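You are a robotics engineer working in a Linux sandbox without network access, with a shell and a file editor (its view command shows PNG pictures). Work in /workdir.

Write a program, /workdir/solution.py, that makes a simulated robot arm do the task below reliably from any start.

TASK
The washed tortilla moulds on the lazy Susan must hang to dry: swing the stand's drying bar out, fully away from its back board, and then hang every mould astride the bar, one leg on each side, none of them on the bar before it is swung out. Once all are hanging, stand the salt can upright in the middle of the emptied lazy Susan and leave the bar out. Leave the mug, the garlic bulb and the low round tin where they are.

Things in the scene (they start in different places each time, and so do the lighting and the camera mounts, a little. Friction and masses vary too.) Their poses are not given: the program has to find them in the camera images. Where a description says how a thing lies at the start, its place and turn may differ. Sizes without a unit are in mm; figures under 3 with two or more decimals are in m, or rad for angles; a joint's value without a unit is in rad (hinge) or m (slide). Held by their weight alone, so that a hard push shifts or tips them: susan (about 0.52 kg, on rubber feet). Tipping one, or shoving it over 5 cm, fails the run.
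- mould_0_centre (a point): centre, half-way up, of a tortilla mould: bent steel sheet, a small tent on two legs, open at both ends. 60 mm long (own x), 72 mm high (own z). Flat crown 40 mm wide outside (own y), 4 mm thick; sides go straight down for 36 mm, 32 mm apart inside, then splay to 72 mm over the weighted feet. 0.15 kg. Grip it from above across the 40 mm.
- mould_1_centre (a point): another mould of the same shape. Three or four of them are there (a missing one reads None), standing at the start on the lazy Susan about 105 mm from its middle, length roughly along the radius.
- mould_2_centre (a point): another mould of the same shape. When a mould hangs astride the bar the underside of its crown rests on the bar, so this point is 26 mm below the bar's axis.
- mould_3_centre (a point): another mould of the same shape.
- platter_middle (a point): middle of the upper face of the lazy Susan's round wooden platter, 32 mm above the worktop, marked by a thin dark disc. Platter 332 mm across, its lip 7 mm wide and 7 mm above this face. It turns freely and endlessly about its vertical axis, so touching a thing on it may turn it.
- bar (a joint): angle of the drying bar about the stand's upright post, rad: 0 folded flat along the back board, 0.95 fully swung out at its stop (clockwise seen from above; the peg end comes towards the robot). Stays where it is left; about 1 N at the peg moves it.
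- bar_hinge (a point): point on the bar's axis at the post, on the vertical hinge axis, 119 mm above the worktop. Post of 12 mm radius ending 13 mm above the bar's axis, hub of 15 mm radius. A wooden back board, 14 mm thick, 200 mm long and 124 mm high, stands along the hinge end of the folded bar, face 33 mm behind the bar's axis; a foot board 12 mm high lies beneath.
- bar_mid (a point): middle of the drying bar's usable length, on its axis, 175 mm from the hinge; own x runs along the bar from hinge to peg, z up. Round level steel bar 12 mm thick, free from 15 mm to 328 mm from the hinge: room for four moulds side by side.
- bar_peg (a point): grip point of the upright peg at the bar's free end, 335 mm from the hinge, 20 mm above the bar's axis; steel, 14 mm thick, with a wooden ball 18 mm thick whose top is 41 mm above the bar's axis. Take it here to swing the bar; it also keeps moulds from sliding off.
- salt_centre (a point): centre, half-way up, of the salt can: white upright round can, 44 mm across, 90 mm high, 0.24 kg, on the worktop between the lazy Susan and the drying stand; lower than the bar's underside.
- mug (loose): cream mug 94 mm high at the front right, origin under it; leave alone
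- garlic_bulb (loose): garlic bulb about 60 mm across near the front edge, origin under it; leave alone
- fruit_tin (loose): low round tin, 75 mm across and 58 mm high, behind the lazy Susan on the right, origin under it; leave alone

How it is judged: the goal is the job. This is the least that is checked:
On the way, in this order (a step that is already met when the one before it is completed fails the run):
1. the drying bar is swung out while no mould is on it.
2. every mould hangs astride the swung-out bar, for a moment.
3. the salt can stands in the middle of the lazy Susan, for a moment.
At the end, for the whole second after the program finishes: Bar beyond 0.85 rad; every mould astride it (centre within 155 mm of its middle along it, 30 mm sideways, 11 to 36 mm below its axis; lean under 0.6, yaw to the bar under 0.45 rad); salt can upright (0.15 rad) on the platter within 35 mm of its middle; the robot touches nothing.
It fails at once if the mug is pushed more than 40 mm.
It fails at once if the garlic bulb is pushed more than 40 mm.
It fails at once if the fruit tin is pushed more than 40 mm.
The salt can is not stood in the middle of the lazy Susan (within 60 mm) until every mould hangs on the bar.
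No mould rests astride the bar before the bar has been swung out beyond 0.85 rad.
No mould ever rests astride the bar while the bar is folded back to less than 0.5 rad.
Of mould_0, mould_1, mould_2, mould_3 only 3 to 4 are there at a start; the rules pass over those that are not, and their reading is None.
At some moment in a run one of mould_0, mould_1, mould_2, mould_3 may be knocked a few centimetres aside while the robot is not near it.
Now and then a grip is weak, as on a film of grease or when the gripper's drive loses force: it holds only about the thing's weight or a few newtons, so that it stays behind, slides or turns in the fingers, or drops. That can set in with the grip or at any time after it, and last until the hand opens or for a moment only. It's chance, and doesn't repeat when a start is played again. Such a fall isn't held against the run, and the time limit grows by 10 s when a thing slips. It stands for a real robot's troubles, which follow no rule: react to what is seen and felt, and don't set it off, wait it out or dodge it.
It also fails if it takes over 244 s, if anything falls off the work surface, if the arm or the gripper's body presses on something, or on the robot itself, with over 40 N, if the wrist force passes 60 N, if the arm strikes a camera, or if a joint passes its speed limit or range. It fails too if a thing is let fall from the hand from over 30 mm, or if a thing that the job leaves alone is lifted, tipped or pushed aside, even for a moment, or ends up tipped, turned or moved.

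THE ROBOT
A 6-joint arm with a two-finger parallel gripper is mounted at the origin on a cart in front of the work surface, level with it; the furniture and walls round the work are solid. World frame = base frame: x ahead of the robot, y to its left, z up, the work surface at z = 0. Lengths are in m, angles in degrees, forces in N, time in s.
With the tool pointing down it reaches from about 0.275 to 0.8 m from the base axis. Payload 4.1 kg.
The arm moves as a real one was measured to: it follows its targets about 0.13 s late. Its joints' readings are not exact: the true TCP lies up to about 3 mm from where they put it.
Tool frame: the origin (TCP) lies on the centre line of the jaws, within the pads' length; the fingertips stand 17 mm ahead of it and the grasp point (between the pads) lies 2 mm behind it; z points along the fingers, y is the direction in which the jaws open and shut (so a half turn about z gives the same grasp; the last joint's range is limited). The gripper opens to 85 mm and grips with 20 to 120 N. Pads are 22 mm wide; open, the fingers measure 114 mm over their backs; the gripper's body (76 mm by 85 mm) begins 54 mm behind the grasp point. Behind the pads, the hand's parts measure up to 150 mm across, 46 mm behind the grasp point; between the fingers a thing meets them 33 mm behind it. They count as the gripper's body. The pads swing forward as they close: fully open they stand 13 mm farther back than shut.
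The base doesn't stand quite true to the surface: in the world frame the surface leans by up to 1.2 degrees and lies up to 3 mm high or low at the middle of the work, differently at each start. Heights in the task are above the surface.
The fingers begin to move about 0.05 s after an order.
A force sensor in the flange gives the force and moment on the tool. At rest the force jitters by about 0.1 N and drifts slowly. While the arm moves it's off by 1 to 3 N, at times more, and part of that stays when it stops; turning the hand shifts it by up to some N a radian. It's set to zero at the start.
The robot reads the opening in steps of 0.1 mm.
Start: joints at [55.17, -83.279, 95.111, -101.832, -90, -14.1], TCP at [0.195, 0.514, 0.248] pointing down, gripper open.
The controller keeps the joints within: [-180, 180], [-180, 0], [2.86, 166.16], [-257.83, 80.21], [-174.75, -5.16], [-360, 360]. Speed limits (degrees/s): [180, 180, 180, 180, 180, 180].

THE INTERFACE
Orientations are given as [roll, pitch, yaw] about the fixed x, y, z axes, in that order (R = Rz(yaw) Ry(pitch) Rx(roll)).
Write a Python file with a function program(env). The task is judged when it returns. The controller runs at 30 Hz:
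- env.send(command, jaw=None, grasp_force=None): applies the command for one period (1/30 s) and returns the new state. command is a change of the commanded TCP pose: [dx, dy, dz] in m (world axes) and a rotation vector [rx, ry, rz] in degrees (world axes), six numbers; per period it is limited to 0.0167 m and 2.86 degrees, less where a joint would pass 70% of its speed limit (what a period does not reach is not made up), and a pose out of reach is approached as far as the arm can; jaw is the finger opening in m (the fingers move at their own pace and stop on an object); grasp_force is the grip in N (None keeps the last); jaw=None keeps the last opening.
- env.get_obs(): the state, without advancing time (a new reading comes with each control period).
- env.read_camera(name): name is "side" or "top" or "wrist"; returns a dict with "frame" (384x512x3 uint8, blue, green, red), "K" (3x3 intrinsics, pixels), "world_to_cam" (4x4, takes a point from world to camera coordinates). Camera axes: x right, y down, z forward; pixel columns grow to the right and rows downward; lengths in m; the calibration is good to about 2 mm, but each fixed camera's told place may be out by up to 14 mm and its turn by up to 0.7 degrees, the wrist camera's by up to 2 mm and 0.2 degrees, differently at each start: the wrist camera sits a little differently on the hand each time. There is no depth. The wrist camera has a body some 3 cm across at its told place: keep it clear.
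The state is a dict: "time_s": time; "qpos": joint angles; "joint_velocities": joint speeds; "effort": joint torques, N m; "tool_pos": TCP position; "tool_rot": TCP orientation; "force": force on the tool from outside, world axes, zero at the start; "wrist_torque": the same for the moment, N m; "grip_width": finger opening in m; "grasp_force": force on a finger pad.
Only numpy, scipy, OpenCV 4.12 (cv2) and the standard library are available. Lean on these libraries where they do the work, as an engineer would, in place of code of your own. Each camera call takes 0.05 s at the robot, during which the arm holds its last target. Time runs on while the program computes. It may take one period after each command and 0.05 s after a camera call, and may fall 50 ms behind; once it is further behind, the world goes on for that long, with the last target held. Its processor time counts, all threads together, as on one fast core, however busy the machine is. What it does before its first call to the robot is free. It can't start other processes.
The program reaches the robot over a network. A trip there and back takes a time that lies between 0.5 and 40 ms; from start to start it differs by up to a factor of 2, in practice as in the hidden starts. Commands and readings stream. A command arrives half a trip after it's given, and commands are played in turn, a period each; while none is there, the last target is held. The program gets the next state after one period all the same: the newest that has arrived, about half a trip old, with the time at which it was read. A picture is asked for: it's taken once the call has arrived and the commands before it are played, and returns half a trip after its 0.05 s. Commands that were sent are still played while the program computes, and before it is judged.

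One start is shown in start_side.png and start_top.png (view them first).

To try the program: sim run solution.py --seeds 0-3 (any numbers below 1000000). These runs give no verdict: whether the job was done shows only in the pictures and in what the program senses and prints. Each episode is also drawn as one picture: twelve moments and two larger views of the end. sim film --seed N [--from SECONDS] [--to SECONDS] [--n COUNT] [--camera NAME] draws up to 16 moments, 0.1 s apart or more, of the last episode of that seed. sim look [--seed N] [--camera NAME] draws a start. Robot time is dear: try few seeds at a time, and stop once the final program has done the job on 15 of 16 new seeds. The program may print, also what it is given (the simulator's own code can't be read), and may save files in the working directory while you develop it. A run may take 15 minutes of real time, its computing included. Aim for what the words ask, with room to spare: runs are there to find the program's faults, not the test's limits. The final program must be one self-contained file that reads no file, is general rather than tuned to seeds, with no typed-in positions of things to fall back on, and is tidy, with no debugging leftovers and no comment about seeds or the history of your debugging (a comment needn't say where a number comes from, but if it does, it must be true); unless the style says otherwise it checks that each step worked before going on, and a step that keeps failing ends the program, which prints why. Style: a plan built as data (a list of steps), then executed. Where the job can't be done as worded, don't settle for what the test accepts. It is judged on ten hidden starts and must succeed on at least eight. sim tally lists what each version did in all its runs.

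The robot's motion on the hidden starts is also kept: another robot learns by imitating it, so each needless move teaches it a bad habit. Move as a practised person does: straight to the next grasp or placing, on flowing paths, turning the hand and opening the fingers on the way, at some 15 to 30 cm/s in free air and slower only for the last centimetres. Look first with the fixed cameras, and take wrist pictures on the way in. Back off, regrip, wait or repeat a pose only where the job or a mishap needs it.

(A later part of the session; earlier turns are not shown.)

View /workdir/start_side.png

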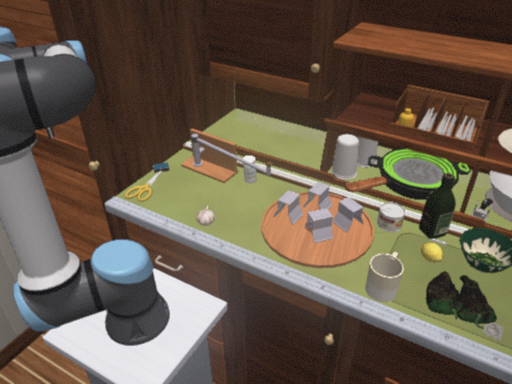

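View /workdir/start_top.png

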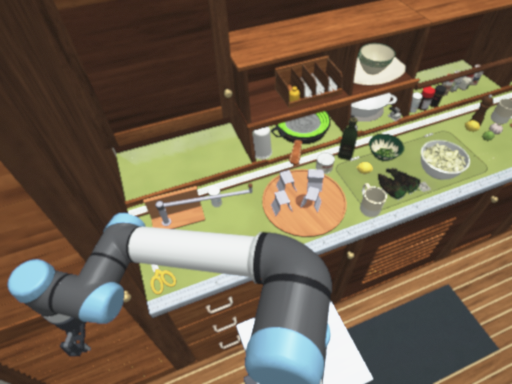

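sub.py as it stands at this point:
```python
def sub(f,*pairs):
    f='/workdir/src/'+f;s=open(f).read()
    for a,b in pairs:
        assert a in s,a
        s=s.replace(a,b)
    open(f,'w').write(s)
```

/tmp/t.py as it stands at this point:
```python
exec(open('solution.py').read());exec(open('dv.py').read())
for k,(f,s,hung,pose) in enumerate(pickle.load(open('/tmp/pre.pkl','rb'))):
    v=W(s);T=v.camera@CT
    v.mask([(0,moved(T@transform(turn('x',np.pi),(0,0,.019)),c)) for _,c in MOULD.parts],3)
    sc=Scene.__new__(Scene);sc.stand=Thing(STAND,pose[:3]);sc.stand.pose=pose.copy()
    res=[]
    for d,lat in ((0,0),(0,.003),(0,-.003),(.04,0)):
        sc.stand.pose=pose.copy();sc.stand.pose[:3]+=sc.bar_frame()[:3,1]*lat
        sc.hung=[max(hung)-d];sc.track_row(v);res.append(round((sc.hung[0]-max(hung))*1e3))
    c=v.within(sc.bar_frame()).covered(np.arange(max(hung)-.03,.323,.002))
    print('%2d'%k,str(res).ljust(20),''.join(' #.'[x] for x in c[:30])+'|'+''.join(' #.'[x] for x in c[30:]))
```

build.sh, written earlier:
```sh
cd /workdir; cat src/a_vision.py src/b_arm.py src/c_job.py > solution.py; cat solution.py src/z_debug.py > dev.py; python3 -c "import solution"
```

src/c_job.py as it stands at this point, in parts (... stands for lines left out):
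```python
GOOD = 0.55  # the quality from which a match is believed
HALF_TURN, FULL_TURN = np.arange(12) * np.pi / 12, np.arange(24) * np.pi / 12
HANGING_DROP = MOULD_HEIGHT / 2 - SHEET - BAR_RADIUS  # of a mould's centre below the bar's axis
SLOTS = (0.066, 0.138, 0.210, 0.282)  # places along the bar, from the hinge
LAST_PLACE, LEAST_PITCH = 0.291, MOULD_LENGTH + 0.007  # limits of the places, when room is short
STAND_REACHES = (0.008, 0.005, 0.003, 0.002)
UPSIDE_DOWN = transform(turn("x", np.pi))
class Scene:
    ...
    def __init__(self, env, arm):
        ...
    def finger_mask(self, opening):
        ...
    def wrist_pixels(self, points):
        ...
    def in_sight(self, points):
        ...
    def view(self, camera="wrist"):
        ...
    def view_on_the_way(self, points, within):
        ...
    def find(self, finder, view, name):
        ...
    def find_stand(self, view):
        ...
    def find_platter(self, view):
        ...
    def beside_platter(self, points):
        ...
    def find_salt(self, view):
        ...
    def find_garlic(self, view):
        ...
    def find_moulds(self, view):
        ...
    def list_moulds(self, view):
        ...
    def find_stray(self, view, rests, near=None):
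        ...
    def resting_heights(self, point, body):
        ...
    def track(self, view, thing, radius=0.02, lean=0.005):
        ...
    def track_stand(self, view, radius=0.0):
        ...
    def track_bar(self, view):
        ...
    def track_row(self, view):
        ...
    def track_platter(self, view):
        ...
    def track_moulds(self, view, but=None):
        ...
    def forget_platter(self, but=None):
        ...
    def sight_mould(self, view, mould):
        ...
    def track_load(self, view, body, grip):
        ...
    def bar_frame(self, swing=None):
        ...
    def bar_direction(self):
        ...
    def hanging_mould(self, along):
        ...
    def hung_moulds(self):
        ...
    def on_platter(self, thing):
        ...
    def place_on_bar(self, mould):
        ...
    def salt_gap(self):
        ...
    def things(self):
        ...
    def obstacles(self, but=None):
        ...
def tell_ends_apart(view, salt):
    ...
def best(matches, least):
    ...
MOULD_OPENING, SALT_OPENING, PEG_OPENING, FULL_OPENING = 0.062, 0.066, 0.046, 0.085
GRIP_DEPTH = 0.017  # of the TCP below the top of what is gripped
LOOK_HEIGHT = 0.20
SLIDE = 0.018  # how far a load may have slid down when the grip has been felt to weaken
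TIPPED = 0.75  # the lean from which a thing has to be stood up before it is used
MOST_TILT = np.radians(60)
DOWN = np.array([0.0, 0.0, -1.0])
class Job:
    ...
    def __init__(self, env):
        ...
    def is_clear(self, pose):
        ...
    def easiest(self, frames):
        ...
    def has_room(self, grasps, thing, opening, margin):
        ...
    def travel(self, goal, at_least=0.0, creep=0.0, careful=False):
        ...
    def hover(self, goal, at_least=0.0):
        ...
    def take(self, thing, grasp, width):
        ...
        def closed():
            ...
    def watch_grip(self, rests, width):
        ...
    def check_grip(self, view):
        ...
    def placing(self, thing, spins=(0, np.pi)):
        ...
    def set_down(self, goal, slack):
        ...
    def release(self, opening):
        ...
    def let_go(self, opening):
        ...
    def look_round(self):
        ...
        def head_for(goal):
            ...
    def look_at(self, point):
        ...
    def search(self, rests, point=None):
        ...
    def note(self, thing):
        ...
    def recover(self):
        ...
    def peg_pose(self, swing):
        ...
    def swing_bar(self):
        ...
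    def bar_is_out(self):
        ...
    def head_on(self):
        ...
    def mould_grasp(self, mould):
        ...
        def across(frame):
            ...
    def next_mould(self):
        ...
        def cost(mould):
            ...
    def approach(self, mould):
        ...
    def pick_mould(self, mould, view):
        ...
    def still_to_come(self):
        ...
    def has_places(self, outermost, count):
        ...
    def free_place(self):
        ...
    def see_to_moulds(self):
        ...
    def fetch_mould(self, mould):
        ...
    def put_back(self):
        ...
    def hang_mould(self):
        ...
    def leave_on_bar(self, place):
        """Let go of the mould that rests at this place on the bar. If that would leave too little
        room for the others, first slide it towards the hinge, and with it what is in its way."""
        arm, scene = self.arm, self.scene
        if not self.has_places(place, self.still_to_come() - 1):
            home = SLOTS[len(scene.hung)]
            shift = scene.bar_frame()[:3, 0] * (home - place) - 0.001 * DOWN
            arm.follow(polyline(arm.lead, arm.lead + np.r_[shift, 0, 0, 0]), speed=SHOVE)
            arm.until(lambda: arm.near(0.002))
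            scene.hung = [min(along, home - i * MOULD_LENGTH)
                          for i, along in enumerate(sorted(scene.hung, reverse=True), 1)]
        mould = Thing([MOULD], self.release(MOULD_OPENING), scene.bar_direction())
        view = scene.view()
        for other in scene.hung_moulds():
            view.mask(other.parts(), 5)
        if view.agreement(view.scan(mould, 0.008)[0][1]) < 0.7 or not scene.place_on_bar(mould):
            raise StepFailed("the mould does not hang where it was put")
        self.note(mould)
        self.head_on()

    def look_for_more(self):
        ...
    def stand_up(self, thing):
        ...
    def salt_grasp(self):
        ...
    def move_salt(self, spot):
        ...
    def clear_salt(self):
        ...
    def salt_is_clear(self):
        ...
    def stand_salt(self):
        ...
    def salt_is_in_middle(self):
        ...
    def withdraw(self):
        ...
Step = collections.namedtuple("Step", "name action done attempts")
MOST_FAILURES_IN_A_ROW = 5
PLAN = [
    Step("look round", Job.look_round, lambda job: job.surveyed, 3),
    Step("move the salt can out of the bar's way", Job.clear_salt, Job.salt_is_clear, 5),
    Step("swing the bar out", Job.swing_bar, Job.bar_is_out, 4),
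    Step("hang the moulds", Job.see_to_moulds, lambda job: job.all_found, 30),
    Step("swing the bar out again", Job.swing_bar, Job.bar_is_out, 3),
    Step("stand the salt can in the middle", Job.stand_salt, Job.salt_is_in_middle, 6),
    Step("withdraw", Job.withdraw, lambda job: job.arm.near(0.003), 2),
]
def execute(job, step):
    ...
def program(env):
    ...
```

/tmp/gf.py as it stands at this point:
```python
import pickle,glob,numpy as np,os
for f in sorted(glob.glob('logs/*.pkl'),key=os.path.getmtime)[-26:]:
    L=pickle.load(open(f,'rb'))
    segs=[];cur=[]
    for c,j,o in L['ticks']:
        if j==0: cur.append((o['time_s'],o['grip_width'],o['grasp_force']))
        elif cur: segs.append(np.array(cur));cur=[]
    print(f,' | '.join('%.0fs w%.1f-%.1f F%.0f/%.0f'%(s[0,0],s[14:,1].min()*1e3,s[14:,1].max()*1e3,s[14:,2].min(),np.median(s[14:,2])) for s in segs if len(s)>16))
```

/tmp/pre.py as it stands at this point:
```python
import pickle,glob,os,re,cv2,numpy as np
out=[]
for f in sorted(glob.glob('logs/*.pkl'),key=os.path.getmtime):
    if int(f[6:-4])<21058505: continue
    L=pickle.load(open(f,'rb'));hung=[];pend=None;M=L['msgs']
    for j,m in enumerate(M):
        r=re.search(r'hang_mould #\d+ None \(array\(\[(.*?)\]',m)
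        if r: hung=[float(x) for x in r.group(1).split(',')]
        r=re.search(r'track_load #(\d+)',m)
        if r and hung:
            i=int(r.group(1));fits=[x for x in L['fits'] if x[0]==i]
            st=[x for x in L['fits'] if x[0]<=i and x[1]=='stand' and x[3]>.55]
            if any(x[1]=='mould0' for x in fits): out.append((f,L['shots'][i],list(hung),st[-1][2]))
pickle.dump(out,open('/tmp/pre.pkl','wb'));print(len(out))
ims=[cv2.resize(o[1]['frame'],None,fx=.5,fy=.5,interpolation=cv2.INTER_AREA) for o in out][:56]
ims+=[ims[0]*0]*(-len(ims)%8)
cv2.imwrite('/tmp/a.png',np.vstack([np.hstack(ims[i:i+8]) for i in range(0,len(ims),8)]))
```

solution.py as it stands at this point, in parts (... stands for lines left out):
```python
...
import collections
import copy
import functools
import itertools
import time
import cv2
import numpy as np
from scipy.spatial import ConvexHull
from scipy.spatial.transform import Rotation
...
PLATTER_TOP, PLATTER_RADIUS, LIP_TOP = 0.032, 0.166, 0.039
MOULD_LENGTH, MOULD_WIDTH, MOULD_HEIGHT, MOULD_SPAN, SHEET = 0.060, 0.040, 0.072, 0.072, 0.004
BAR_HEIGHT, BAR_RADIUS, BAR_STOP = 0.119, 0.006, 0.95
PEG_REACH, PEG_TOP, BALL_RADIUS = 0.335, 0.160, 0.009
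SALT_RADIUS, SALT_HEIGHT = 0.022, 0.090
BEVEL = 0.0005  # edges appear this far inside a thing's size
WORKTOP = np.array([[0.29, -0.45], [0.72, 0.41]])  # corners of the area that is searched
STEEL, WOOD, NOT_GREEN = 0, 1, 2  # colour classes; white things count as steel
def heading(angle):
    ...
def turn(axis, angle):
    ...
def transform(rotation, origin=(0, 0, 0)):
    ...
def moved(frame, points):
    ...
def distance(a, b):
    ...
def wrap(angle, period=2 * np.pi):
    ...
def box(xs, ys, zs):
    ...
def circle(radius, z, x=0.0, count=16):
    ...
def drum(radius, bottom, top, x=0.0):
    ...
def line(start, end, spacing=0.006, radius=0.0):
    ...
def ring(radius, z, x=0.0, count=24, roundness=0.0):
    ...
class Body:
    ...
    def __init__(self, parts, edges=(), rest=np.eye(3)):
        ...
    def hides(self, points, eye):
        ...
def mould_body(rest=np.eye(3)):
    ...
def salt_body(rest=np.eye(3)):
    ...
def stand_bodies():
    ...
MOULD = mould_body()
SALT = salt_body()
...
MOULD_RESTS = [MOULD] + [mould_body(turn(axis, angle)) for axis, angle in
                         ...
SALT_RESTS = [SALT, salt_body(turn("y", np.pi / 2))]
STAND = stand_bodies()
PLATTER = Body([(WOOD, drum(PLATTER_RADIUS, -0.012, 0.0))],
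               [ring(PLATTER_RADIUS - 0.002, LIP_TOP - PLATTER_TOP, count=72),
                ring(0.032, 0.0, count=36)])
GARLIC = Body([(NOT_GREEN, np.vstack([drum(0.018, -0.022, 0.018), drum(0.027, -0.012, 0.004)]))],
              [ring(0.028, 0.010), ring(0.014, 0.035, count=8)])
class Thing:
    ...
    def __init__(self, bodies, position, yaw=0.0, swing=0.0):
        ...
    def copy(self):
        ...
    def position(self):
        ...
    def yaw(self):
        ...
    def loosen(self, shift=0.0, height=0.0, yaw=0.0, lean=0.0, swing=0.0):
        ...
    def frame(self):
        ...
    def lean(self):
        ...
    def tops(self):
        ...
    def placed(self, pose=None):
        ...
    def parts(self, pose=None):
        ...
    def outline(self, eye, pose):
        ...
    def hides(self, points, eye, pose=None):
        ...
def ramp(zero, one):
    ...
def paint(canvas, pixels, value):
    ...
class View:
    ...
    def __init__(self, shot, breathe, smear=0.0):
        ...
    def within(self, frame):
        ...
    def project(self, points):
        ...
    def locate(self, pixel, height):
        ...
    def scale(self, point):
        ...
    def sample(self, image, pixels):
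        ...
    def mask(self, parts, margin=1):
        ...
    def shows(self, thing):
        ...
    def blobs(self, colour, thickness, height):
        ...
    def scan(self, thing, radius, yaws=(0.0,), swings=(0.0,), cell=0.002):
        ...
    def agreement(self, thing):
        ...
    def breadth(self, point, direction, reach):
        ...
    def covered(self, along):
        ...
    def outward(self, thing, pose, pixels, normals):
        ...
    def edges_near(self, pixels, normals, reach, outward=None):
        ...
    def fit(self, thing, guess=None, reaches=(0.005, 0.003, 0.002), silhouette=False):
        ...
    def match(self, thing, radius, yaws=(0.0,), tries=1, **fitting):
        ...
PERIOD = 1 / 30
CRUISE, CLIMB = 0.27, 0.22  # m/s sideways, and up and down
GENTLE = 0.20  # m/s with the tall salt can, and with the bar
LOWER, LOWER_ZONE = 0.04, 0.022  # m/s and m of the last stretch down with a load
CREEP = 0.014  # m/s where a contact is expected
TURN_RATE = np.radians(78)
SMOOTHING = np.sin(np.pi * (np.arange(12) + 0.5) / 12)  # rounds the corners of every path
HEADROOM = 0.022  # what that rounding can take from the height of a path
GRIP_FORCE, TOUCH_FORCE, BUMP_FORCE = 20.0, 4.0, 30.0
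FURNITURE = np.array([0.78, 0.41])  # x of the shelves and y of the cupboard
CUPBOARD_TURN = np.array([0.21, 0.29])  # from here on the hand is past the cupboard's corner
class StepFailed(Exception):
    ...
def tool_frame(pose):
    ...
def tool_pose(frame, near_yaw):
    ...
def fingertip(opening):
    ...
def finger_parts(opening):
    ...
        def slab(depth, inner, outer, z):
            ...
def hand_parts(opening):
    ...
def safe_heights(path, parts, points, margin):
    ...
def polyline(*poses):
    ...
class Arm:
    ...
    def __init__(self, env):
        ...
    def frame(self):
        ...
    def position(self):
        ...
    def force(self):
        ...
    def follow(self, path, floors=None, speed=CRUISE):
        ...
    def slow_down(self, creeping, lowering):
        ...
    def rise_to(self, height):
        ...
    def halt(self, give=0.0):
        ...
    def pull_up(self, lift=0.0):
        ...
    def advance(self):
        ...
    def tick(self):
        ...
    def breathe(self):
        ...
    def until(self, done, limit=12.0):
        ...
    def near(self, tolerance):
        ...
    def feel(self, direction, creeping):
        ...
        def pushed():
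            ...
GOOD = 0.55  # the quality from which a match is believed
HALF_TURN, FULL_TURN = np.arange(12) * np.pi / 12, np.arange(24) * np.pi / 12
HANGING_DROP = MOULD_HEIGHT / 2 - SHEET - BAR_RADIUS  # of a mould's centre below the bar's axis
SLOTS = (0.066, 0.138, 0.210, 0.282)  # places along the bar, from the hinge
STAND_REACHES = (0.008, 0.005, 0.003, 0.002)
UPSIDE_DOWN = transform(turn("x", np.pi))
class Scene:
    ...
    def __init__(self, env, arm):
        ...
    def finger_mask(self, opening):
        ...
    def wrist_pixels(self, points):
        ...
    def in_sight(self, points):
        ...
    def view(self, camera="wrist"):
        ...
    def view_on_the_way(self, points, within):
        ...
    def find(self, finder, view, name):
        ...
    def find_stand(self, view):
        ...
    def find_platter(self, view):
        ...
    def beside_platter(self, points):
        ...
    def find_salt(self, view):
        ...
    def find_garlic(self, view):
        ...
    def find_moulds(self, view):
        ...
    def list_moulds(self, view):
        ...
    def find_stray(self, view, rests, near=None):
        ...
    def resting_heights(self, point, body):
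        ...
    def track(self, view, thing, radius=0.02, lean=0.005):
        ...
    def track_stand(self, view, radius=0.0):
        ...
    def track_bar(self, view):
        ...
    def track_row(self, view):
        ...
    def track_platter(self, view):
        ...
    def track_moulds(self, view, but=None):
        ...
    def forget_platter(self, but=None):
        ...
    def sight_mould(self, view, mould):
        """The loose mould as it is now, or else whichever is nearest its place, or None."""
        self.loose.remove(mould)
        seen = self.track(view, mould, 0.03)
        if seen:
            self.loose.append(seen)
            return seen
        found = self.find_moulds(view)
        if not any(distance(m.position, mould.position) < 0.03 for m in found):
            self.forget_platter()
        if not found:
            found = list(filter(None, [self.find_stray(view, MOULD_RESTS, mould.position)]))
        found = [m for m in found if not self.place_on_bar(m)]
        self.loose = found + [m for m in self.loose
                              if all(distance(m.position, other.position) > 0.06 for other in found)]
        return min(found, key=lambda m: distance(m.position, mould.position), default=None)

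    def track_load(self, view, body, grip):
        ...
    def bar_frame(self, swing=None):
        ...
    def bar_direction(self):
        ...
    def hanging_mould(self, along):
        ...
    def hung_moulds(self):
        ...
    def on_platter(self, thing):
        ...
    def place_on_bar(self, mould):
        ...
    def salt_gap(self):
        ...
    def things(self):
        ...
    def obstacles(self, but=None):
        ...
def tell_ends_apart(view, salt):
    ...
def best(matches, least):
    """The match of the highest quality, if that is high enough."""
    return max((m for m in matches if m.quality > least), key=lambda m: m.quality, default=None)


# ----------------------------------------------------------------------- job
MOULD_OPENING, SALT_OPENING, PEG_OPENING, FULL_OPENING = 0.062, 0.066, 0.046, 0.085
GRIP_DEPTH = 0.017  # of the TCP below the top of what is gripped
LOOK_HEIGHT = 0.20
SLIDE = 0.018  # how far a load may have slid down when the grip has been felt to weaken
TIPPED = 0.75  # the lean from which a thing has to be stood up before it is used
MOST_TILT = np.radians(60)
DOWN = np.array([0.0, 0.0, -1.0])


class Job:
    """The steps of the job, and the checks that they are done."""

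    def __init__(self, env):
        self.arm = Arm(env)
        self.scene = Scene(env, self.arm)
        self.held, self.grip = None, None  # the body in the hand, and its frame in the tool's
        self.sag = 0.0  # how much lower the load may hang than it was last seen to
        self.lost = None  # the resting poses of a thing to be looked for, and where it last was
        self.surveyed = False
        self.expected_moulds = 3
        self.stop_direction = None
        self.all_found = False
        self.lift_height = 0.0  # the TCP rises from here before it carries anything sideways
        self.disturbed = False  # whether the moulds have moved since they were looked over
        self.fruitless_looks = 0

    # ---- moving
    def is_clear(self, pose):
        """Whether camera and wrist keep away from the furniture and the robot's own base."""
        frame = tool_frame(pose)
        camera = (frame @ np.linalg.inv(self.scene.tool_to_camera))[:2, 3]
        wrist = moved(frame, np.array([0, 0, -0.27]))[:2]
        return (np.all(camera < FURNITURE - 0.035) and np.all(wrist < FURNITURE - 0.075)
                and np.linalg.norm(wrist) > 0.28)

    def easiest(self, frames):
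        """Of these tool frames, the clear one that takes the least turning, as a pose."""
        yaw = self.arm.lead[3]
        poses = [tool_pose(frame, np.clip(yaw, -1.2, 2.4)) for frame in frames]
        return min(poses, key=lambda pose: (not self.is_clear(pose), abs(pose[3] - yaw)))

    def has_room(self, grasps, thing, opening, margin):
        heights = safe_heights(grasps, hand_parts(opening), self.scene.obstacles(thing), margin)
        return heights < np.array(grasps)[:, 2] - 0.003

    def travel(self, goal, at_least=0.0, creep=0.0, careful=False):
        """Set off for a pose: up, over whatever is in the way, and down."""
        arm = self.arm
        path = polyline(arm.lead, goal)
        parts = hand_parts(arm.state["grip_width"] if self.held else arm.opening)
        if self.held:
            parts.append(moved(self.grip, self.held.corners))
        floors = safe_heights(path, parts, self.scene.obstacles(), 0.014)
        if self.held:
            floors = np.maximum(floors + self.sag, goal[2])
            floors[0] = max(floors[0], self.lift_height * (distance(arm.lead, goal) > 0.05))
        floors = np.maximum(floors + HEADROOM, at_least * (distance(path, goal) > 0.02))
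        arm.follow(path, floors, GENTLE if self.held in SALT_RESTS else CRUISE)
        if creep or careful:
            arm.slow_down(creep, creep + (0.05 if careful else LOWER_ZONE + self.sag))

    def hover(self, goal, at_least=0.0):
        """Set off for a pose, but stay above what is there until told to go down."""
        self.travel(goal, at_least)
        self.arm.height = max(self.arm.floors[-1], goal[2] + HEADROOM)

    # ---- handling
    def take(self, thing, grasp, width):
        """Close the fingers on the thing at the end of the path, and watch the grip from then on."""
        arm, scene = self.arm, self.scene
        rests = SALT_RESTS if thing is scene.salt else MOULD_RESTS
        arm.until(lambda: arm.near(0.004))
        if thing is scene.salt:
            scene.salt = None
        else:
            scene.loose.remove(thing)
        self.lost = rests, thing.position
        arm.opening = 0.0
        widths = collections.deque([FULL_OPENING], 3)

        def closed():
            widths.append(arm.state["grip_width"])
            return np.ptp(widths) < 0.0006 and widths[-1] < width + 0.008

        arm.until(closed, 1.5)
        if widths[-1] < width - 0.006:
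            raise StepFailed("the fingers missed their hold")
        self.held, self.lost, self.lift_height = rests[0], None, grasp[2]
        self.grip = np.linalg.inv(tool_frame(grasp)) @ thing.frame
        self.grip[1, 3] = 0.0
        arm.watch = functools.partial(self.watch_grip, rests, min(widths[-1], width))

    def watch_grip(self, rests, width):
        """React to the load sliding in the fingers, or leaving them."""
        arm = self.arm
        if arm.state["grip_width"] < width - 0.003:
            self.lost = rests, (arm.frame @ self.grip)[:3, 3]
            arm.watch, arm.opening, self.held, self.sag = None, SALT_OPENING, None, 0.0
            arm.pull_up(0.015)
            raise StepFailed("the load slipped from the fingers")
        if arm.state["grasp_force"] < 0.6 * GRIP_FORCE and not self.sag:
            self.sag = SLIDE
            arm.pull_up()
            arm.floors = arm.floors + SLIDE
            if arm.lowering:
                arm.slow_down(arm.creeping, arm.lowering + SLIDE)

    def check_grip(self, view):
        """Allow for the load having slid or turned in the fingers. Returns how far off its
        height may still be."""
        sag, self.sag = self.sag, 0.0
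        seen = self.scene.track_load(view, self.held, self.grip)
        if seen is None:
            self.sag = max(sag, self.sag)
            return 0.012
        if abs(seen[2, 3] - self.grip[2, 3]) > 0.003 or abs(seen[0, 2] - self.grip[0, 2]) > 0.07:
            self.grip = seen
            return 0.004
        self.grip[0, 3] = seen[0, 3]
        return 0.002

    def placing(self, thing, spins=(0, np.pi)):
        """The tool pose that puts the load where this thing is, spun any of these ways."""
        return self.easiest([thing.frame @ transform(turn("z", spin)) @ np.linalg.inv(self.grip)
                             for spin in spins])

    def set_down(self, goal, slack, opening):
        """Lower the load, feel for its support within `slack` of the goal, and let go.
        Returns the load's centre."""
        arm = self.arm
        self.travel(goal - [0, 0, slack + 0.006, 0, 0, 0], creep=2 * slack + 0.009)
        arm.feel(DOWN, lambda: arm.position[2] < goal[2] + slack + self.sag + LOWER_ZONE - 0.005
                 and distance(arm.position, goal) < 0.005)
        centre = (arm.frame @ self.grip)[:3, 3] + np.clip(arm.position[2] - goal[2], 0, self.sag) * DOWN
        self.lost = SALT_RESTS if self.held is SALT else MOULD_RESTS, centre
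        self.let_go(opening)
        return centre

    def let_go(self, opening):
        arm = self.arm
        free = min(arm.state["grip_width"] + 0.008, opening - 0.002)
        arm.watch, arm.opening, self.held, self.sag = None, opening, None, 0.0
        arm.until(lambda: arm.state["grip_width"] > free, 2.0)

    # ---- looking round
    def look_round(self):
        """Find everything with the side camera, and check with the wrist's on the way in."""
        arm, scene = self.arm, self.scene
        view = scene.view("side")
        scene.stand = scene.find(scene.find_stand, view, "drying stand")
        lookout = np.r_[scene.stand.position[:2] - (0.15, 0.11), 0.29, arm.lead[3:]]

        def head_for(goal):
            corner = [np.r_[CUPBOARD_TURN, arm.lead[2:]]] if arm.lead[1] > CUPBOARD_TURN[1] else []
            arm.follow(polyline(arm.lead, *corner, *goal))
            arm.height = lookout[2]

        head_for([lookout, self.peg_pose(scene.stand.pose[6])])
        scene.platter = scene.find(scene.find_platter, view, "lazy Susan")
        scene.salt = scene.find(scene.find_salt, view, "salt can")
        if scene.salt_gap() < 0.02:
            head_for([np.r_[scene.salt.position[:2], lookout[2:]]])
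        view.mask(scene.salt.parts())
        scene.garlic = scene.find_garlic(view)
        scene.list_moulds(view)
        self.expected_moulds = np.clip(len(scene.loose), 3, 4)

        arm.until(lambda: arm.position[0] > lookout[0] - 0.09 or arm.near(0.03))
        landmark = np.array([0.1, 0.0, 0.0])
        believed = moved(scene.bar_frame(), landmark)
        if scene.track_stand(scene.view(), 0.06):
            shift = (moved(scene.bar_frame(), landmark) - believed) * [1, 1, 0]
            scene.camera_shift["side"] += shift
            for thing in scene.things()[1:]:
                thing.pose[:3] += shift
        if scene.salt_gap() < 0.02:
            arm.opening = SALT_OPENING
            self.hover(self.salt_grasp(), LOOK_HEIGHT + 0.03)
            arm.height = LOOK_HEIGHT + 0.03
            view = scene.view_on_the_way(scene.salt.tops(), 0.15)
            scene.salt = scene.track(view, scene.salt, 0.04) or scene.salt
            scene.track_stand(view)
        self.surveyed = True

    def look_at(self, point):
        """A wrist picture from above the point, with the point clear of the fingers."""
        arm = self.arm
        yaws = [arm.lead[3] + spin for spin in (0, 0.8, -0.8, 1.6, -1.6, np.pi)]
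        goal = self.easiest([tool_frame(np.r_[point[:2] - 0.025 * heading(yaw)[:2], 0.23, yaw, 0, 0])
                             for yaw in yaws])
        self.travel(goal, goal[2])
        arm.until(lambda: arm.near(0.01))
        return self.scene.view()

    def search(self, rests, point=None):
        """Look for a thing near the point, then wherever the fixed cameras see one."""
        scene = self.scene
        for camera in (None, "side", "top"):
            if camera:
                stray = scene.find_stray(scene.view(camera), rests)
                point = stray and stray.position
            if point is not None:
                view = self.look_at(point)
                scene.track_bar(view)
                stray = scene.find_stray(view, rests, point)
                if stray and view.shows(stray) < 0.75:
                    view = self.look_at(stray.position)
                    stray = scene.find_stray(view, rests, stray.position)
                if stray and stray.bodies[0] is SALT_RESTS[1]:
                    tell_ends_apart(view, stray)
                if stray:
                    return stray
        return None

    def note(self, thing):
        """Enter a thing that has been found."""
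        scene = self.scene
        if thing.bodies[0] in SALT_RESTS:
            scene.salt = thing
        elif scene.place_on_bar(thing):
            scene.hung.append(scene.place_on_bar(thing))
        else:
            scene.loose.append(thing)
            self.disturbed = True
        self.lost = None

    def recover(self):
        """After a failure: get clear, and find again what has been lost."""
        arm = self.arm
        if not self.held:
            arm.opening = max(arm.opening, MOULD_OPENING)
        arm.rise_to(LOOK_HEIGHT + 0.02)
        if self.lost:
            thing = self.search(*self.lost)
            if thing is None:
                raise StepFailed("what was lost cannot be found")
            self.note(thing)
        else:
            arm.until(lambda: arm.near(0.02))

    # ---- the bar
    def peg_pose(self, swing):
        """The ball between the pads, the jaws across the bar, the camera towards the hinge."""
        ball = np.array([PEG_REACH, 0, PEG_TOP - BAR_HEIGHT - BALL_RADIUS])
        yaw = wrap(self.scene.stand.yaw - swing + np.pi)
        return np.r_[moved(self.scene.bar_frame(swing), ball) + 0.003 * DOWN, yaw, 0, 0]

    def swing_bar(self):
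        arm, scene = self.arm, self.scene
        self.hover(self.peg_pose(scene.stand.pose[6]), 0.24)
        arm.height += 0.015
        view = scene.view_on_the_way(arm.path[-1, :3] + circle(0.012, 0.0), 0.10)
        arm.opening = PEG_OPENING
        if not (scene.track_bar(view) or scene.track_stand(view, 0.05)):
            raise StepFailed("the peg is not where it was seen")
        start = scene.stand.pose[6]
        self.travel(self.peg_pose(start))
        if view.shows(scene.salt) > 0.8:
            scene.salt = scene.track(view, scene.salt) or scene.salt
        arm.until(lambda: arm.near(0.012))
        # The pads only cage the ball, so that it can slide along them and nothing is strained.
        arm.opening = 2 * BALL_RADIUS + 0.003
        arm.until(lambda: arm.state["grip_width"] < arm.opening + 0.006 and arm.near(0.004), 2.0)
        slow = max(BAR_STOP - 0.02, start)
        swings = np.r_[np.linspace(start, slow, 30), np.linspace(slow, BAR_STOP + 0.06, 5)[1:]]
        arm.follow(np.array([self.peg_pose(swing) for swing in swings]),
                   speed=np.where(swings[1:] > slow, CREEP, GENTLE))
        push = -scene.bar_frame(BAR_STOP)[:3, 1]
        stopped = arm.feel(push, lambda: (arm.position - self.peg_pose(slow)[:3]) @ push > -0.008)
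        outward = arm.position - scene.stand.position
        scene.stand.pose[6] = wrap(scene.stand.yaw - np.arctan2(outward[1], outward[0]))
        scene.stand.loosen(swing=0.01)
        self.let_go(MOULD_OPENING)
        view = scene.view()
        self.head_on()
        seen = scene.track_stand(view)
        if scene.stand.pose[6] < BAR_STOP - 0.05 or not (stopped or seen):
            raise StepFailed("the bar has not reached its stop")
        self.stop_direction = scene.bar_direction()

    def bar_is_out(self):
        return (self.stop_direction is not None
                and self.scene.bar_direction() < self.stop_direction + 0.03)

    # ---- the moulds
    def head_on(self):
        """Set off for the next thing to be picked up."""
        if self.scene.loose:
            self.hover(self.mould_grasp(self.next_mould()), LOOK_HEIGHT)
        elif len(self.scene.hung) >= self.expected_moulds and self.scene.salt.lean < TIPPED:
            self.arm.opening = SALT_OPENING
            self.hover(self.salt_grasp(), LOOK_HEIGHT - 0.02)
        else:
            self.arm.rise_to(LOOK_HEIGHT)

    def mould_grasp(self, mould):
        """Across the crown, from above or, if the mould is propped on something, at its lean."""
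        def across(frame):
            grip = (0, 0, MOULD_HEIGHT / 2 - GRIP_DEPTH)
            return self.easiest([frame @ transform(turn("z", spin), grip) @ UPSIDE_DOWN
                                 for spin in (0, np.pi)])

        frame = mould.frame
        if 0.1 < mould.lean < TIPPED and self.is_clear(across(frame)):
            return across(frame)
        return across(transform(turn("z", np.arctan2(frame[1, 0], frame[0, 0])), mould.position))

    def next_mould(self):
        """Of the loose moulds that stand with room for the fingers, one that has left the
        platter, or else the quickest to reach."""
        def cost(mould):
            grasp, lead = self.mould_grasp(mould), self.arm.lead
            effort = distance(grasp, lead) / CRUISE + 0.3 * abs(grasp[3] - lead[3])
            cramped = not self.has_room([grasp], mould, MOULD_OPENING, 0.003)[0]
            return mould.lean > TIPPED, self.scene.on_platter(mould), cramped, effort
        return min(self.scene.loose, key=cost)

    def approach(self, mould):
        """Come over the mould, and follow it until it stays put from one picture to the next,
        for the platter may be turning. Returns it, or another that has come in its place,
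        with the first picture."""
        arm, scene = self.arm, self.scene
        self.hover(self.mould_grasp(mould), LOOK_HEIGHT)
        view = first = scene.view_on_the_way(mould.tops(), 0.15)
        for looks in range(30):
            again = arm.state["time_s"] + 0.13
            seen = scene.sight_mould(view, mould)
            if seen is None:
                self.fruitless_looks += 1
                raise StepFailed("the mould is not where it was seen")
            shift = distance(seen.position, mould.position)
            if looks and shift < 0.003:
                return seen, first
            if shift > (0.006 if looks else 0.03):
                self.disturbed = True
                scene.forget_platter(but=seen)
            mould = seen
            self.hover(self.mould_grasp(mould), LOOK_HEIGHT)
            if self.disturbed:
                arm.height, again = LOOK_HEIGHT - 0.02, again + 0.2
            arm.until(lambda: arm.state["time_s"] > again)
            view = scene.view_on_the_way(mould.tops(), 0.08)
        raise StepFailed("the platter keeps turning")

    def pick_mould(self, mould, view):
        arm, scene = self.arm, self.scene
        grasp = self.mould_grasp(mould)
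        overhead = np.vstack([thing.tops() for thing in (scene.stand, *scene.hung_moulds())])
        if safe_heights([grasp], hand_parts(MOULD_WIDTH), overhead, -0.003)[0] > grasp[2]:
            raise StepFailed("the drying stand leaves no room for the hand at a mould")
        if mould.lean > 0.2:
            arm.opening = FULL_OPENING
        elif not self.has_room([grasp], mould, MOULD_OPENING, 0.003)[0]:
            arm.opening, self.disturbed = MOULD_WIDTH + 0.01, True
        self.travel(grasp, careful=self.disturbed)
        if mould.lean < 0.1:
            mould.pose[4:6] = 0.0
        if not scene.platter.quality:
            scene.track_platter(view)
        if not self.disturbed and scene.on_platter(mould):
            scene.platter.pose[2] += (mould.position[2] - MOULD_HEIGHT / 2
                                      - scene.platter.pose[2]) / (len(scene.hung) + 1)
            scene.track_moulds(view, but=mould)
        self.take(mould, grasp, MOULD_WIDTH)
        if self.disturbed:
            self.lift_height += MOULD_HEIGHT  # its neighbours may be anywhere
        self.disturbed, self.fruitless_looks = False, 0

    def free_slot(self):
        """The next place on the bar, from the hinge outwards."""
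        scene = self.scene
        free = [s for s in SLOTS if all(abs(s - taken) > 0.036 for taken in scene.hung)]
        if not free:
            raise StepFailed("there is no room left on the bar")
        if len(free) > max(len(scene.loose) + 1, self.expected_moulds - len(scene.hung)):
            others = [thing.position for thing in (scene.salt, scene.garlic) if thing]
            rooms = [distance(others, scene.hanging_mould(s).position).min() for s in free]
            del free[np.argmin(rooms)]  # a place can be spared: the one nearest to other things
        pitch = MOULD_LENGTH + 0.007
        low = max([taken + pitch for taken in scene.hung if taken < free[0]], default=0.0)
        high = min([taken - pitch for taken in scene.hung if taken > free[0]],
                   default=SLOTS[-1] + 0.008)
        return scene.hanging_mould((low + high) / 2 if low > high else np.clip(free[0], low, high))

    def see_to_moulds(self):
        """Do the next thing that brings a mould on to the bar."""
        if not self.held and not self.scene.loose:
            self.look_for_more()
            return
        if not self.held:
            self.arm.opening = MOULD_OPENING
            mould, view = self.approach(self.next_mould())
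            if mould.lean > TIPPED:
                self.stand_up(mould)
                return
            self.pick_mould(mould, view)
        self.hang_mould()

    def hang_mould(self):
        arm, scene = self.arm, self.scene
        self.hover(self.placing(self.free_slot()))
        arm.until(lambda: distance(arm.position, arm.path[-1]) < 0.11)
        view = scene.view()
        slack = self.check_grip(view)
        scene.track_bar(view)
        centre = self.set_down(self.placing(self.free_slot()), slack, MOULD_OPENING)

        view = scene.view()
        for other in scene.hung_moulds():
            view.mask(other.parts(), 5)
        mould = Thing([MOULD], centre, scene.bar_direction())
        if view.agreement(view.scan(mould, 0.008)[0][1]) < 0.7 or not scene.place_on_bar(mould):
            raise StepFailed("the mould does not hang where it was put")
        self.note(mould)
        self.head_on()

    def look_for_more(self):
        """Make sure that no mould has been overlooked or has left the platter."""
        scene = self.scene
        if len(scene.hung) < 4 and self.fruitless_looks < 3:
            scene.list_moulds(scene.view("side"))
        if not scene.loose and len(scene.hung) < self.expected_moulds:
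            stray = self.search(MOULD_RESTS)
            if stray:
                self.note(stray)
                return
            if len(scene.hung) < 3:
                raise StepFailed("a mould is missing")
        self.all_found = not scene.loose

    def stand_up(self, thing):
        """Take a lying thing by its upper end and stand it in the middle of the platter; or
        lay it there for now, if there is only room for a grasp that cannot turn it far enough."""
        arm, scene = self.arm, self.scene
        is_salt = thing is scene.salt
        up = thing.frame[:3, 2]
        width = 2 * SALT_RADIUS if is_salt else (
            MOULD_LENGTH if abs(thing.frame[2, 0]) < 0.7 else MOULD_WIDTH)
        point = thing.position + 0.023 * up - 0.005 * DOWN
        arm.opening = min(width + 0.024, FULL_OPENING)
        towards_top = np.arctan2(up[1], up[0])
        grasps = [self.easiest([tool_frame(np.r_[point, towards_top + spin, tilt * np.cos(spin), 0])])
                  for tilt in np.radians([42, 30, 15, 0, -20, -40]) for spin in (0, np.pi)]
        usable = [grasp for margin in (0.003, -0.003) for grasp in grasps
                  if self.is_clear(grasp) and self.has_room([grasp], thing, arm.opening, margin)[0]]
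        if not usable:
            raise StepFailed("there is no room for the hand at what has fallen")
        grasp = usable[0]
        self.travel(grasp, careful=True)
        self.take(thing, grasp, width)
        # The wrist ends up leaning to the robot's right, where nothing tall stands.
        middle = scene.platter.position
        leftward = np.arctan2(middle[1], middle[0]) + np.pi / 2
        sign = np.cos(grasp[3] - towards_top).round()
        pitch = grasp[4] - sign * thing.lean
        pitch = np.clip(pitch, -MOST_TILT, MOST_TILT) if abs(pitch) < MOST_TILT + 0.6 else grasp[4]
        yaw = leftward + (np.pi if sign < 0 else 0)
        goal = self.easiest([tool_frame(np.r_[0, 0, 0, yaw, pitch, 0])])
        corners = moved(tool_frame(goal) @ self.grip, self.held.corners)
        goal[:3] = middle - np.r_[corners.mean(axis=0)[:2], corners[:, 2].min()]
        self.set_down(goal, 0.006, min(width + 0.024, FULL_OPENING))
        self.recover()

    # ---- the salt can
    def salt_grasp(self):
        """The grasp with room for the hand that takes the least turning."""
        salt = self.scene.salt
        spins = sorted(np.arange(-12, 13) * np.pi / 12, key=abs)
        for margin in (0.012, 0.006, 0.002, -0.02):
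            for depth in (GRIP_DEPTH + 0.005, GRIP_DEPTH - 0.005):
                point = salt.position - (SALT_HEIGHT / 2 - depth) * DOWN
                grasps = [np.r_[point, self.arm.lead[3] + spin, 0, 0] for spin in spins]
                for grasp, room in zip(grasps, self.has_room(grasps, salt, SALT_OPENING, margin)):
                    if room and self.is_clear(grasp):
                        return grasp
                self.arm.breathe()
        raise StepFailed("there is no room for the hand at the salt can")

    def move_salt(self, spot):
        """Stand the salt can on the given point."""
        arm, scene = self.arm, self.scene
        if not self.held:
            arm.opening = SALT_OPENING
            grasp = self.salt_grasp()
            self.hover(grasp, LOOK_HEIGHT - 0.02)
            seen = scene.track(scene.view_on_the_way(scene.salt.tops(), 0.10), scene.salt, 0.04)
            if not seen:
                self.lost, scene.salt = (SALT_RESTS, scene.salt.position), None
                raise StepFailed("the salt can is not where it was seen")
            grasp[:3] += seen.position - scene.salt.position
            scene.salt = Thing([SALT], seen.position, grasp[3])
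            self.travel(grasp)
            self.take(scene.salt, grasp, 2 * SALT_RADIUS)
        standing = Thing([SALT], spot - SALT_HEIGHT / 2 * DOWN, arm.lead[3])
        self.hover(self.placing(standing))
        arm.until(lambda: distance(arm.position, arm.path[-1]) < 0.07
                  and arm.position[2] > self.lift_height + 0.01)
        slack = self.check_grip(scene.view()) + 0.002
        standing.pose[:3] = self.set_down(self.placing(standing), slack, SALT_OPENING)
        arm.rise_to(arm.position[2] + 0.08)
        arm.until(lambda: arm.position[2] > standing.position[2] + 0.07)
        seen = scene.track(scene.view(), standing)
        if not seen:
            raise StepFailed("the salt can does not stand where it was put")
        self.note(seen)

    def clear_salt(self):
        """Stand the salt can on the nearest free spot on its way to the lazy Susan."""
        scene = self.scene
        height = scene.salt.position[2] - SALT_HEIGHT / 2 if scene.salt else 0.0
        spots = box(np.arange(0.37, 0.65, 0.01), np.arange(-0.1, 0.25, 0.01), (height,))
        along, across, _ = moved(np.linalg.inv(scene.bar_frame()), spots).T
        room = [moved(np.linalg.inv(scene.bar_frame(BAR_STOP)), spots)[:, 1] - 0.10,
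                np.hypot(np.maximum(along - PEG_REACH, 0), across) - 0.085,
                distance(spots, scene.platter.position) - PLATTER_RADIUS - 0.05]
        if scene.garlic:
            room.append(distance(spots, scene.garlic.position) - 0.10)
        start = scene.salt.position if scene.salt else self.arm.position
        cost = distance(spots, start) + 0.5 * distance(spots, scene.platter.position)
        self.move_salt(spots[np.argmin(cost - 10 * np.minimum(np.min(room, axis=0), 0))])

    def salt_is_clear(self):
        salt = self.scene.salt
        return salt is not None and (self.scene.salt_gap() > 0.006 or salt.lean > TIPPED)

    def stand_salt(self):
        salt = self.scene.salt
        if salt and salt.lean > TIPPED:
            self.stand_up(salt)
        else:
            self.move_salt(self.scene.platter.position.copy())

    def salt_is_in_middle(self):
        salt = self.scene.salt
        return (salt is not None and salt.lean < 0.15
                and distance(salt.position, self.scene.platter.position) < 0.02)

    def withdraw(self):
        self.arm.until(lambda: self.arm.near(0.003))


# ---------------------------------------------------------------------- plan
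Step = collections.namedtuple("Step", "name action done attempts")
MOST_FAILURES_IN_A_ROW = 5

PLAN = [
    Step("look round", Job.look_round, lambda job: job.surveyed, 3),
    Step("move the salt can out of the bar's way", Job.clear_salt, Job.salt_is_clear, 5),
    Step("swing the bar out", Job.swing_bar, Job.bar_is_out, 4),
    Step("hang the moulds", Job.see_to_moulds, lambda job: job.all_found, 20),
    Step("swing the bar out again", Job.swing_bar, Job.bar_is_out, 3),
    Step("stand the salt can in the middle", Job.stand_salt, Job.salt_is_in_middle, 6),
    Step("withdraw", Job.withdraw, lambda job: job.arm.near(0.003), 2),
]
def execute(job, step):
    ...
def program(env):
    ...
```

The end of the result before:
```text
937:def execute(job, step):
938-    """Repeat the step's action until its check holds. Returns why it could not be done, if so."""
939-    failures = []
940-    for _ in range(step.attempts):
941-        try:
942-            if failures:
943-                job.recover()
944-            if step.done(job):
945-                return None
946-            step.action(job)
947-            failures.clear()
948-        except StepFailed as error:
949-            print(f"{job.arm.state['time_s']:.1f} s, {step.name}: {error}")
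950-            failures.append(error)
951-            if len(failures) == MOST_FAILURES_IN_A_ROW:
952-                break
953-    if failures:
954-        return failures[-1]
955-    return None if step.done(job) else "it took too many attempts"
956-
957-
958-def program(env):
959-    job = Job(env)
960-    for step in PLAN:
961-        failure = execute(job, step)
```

```bash
cd /workdir; python3 - <<'E'
from sub import sub
sub('c_job.py',
('''        found = [m for m in found if not self.place_on_bar(m)]
''','''        found = [m for m in found if bool(self.place_on_bar(m)) == bool(self.place_on_bar(mould))]
'''),
('''            home = SLOTS[len(scene.hung)]
''','''            home = SLOTS[:len(scene.hung) + 1][-1]
'''))
E
sh build.sh; cat > /tmp/t.py <<'E'
exec(open('solution.py').read());exec(open('dv.py').read())
import os,re
for f in sorted(glob.glob('logs/*.pkl')):
    if int(f[6:-4])<21058505: continue
    L=pickle.load(open(f,'rb'));M='\n'.join(L['msgs'])
    if 'stand_salt' not in M or L['shots'][-1]['name']!='top': continue
    hung=[float(x) for x in re.findall(r'hang_mould #\d+ None \(array\(\[(.*?)\]',M)[-1].split(',')]
    sh=np.array([float(x) for x in re.search(r'look_round #\d+ None \(array\(\[(.*?)\]',M).group(1).split(',')])
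    pose=np.array(re.findall(r'track_stand #\d+ True stand\[(.*?)\]',M)[-1].split(),float)
    s=L['shots'][-2];v=View(dict(s,world_to_cam=s['world_to_cam']@transform(np.eye(3),-sh)),nop)
    t0=time.time()
    laden=Body(STAND[1].parts+[(c,p+(a,0,-HANGING_DROP)) for a in hung for c,p in MOULD.parts])
    st=Thing([STAND[0],laden],pose[:3]);st.pose=pose.copy()
    r=v.scan(st,0.008,swings=np.arange(-0.3,0.11,0.025),cell=0.003)
    print(f,[ (round(x[0],2),round(x[1].pose[6]-pose[6],3)) for x in r[:4]],(r[0][1].position-pose[:3]).round(3),round(time.time()-t0,3))
E
python3 /tmp/t.py | sed 's/np.float..//g'
```

```text
logs/r21834289.pkl [((0.72), (0.0)), ((0.69), (-0.025)), ((0.68), (0.025)), ((0.61), (-0.05))] [0.007 0.009 0.   ] 0.17
logs/r21846891.pkl [((0.72), (0.0)), ((0.72), (0.025)), ((0.66), (-0.025)), ((0.66), (0.05))] [-0.004 -0.003  0.   ] 0.148
logs/r21864381.pkl [((0.61), (0.025)), ((0.6), (0.0)), ((0.57), (0.05)), ((0.54), (-0.025))] [0.003 0.006 0.   ] 0.145
logs/r21979354.pkl [((0.75), (0.0)), ((0.71), (0.025)), ((0.7), (-0.025)), ((0.63), (-0.05))] [ 0.003 -0.005  0.   ] 0.164
logs/r22286654.pkl [((0.76), (0.0)), ((0.74), (0.025)), ((0.71), (-0.025)), ((0.68), (0.05))] [0. 0. 0.] 0.143
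logs/r22290841.pkl [((0.79), (0.0)), ((0.75), (0.025)), ((0.73), (-0.025)), ((0.68), (0.05))] [0.004 0.003 0.   ] 0.177
logs/r22291851.pkl [((0.76), (0.0)), ((0.75), (-0.025)), ((0.72), (0.025)), ((0.7), (-0.05))] [ 0.003 -0.005  0.   ] 0.156
logs/r22321914.pkl [((0.75), (0.0)), ((0.71), (0.025)), ((0.7), (-0.025)), ((0.65), (0.05))] [ 0.001 -0.003  0.   ] 0.157
logs/r22436639.pkl [((0.45), (0.0)), ((0.44), (0.025)), ((0.4), (-0.025)), ((0.39), (0.05))] [0.004 0.003 0.   ] 0.147
logs/r22439725.pkl [((0.76), (0.0)), ((0.74), (-0.025)), ((0.72), (0.025)), ((0.68), (-0.05))] [ 0.007 -0.002  0.   ] 0.151
logs/r22470603.pkl [((0.78), (0.0)), ((0.74), (-0.025)), ((0.73), (0.025)), ((0.69), (0.05))] [-0.003 -0.006  0.   ] 0.159
logs/r22559672.pkl [((0.76), (0.0)), ((0.74), (0.025)), ((0.71), (-0.025)), ((0.67), (0.05))] [0.004 0.003 0.   ] 0.166
```

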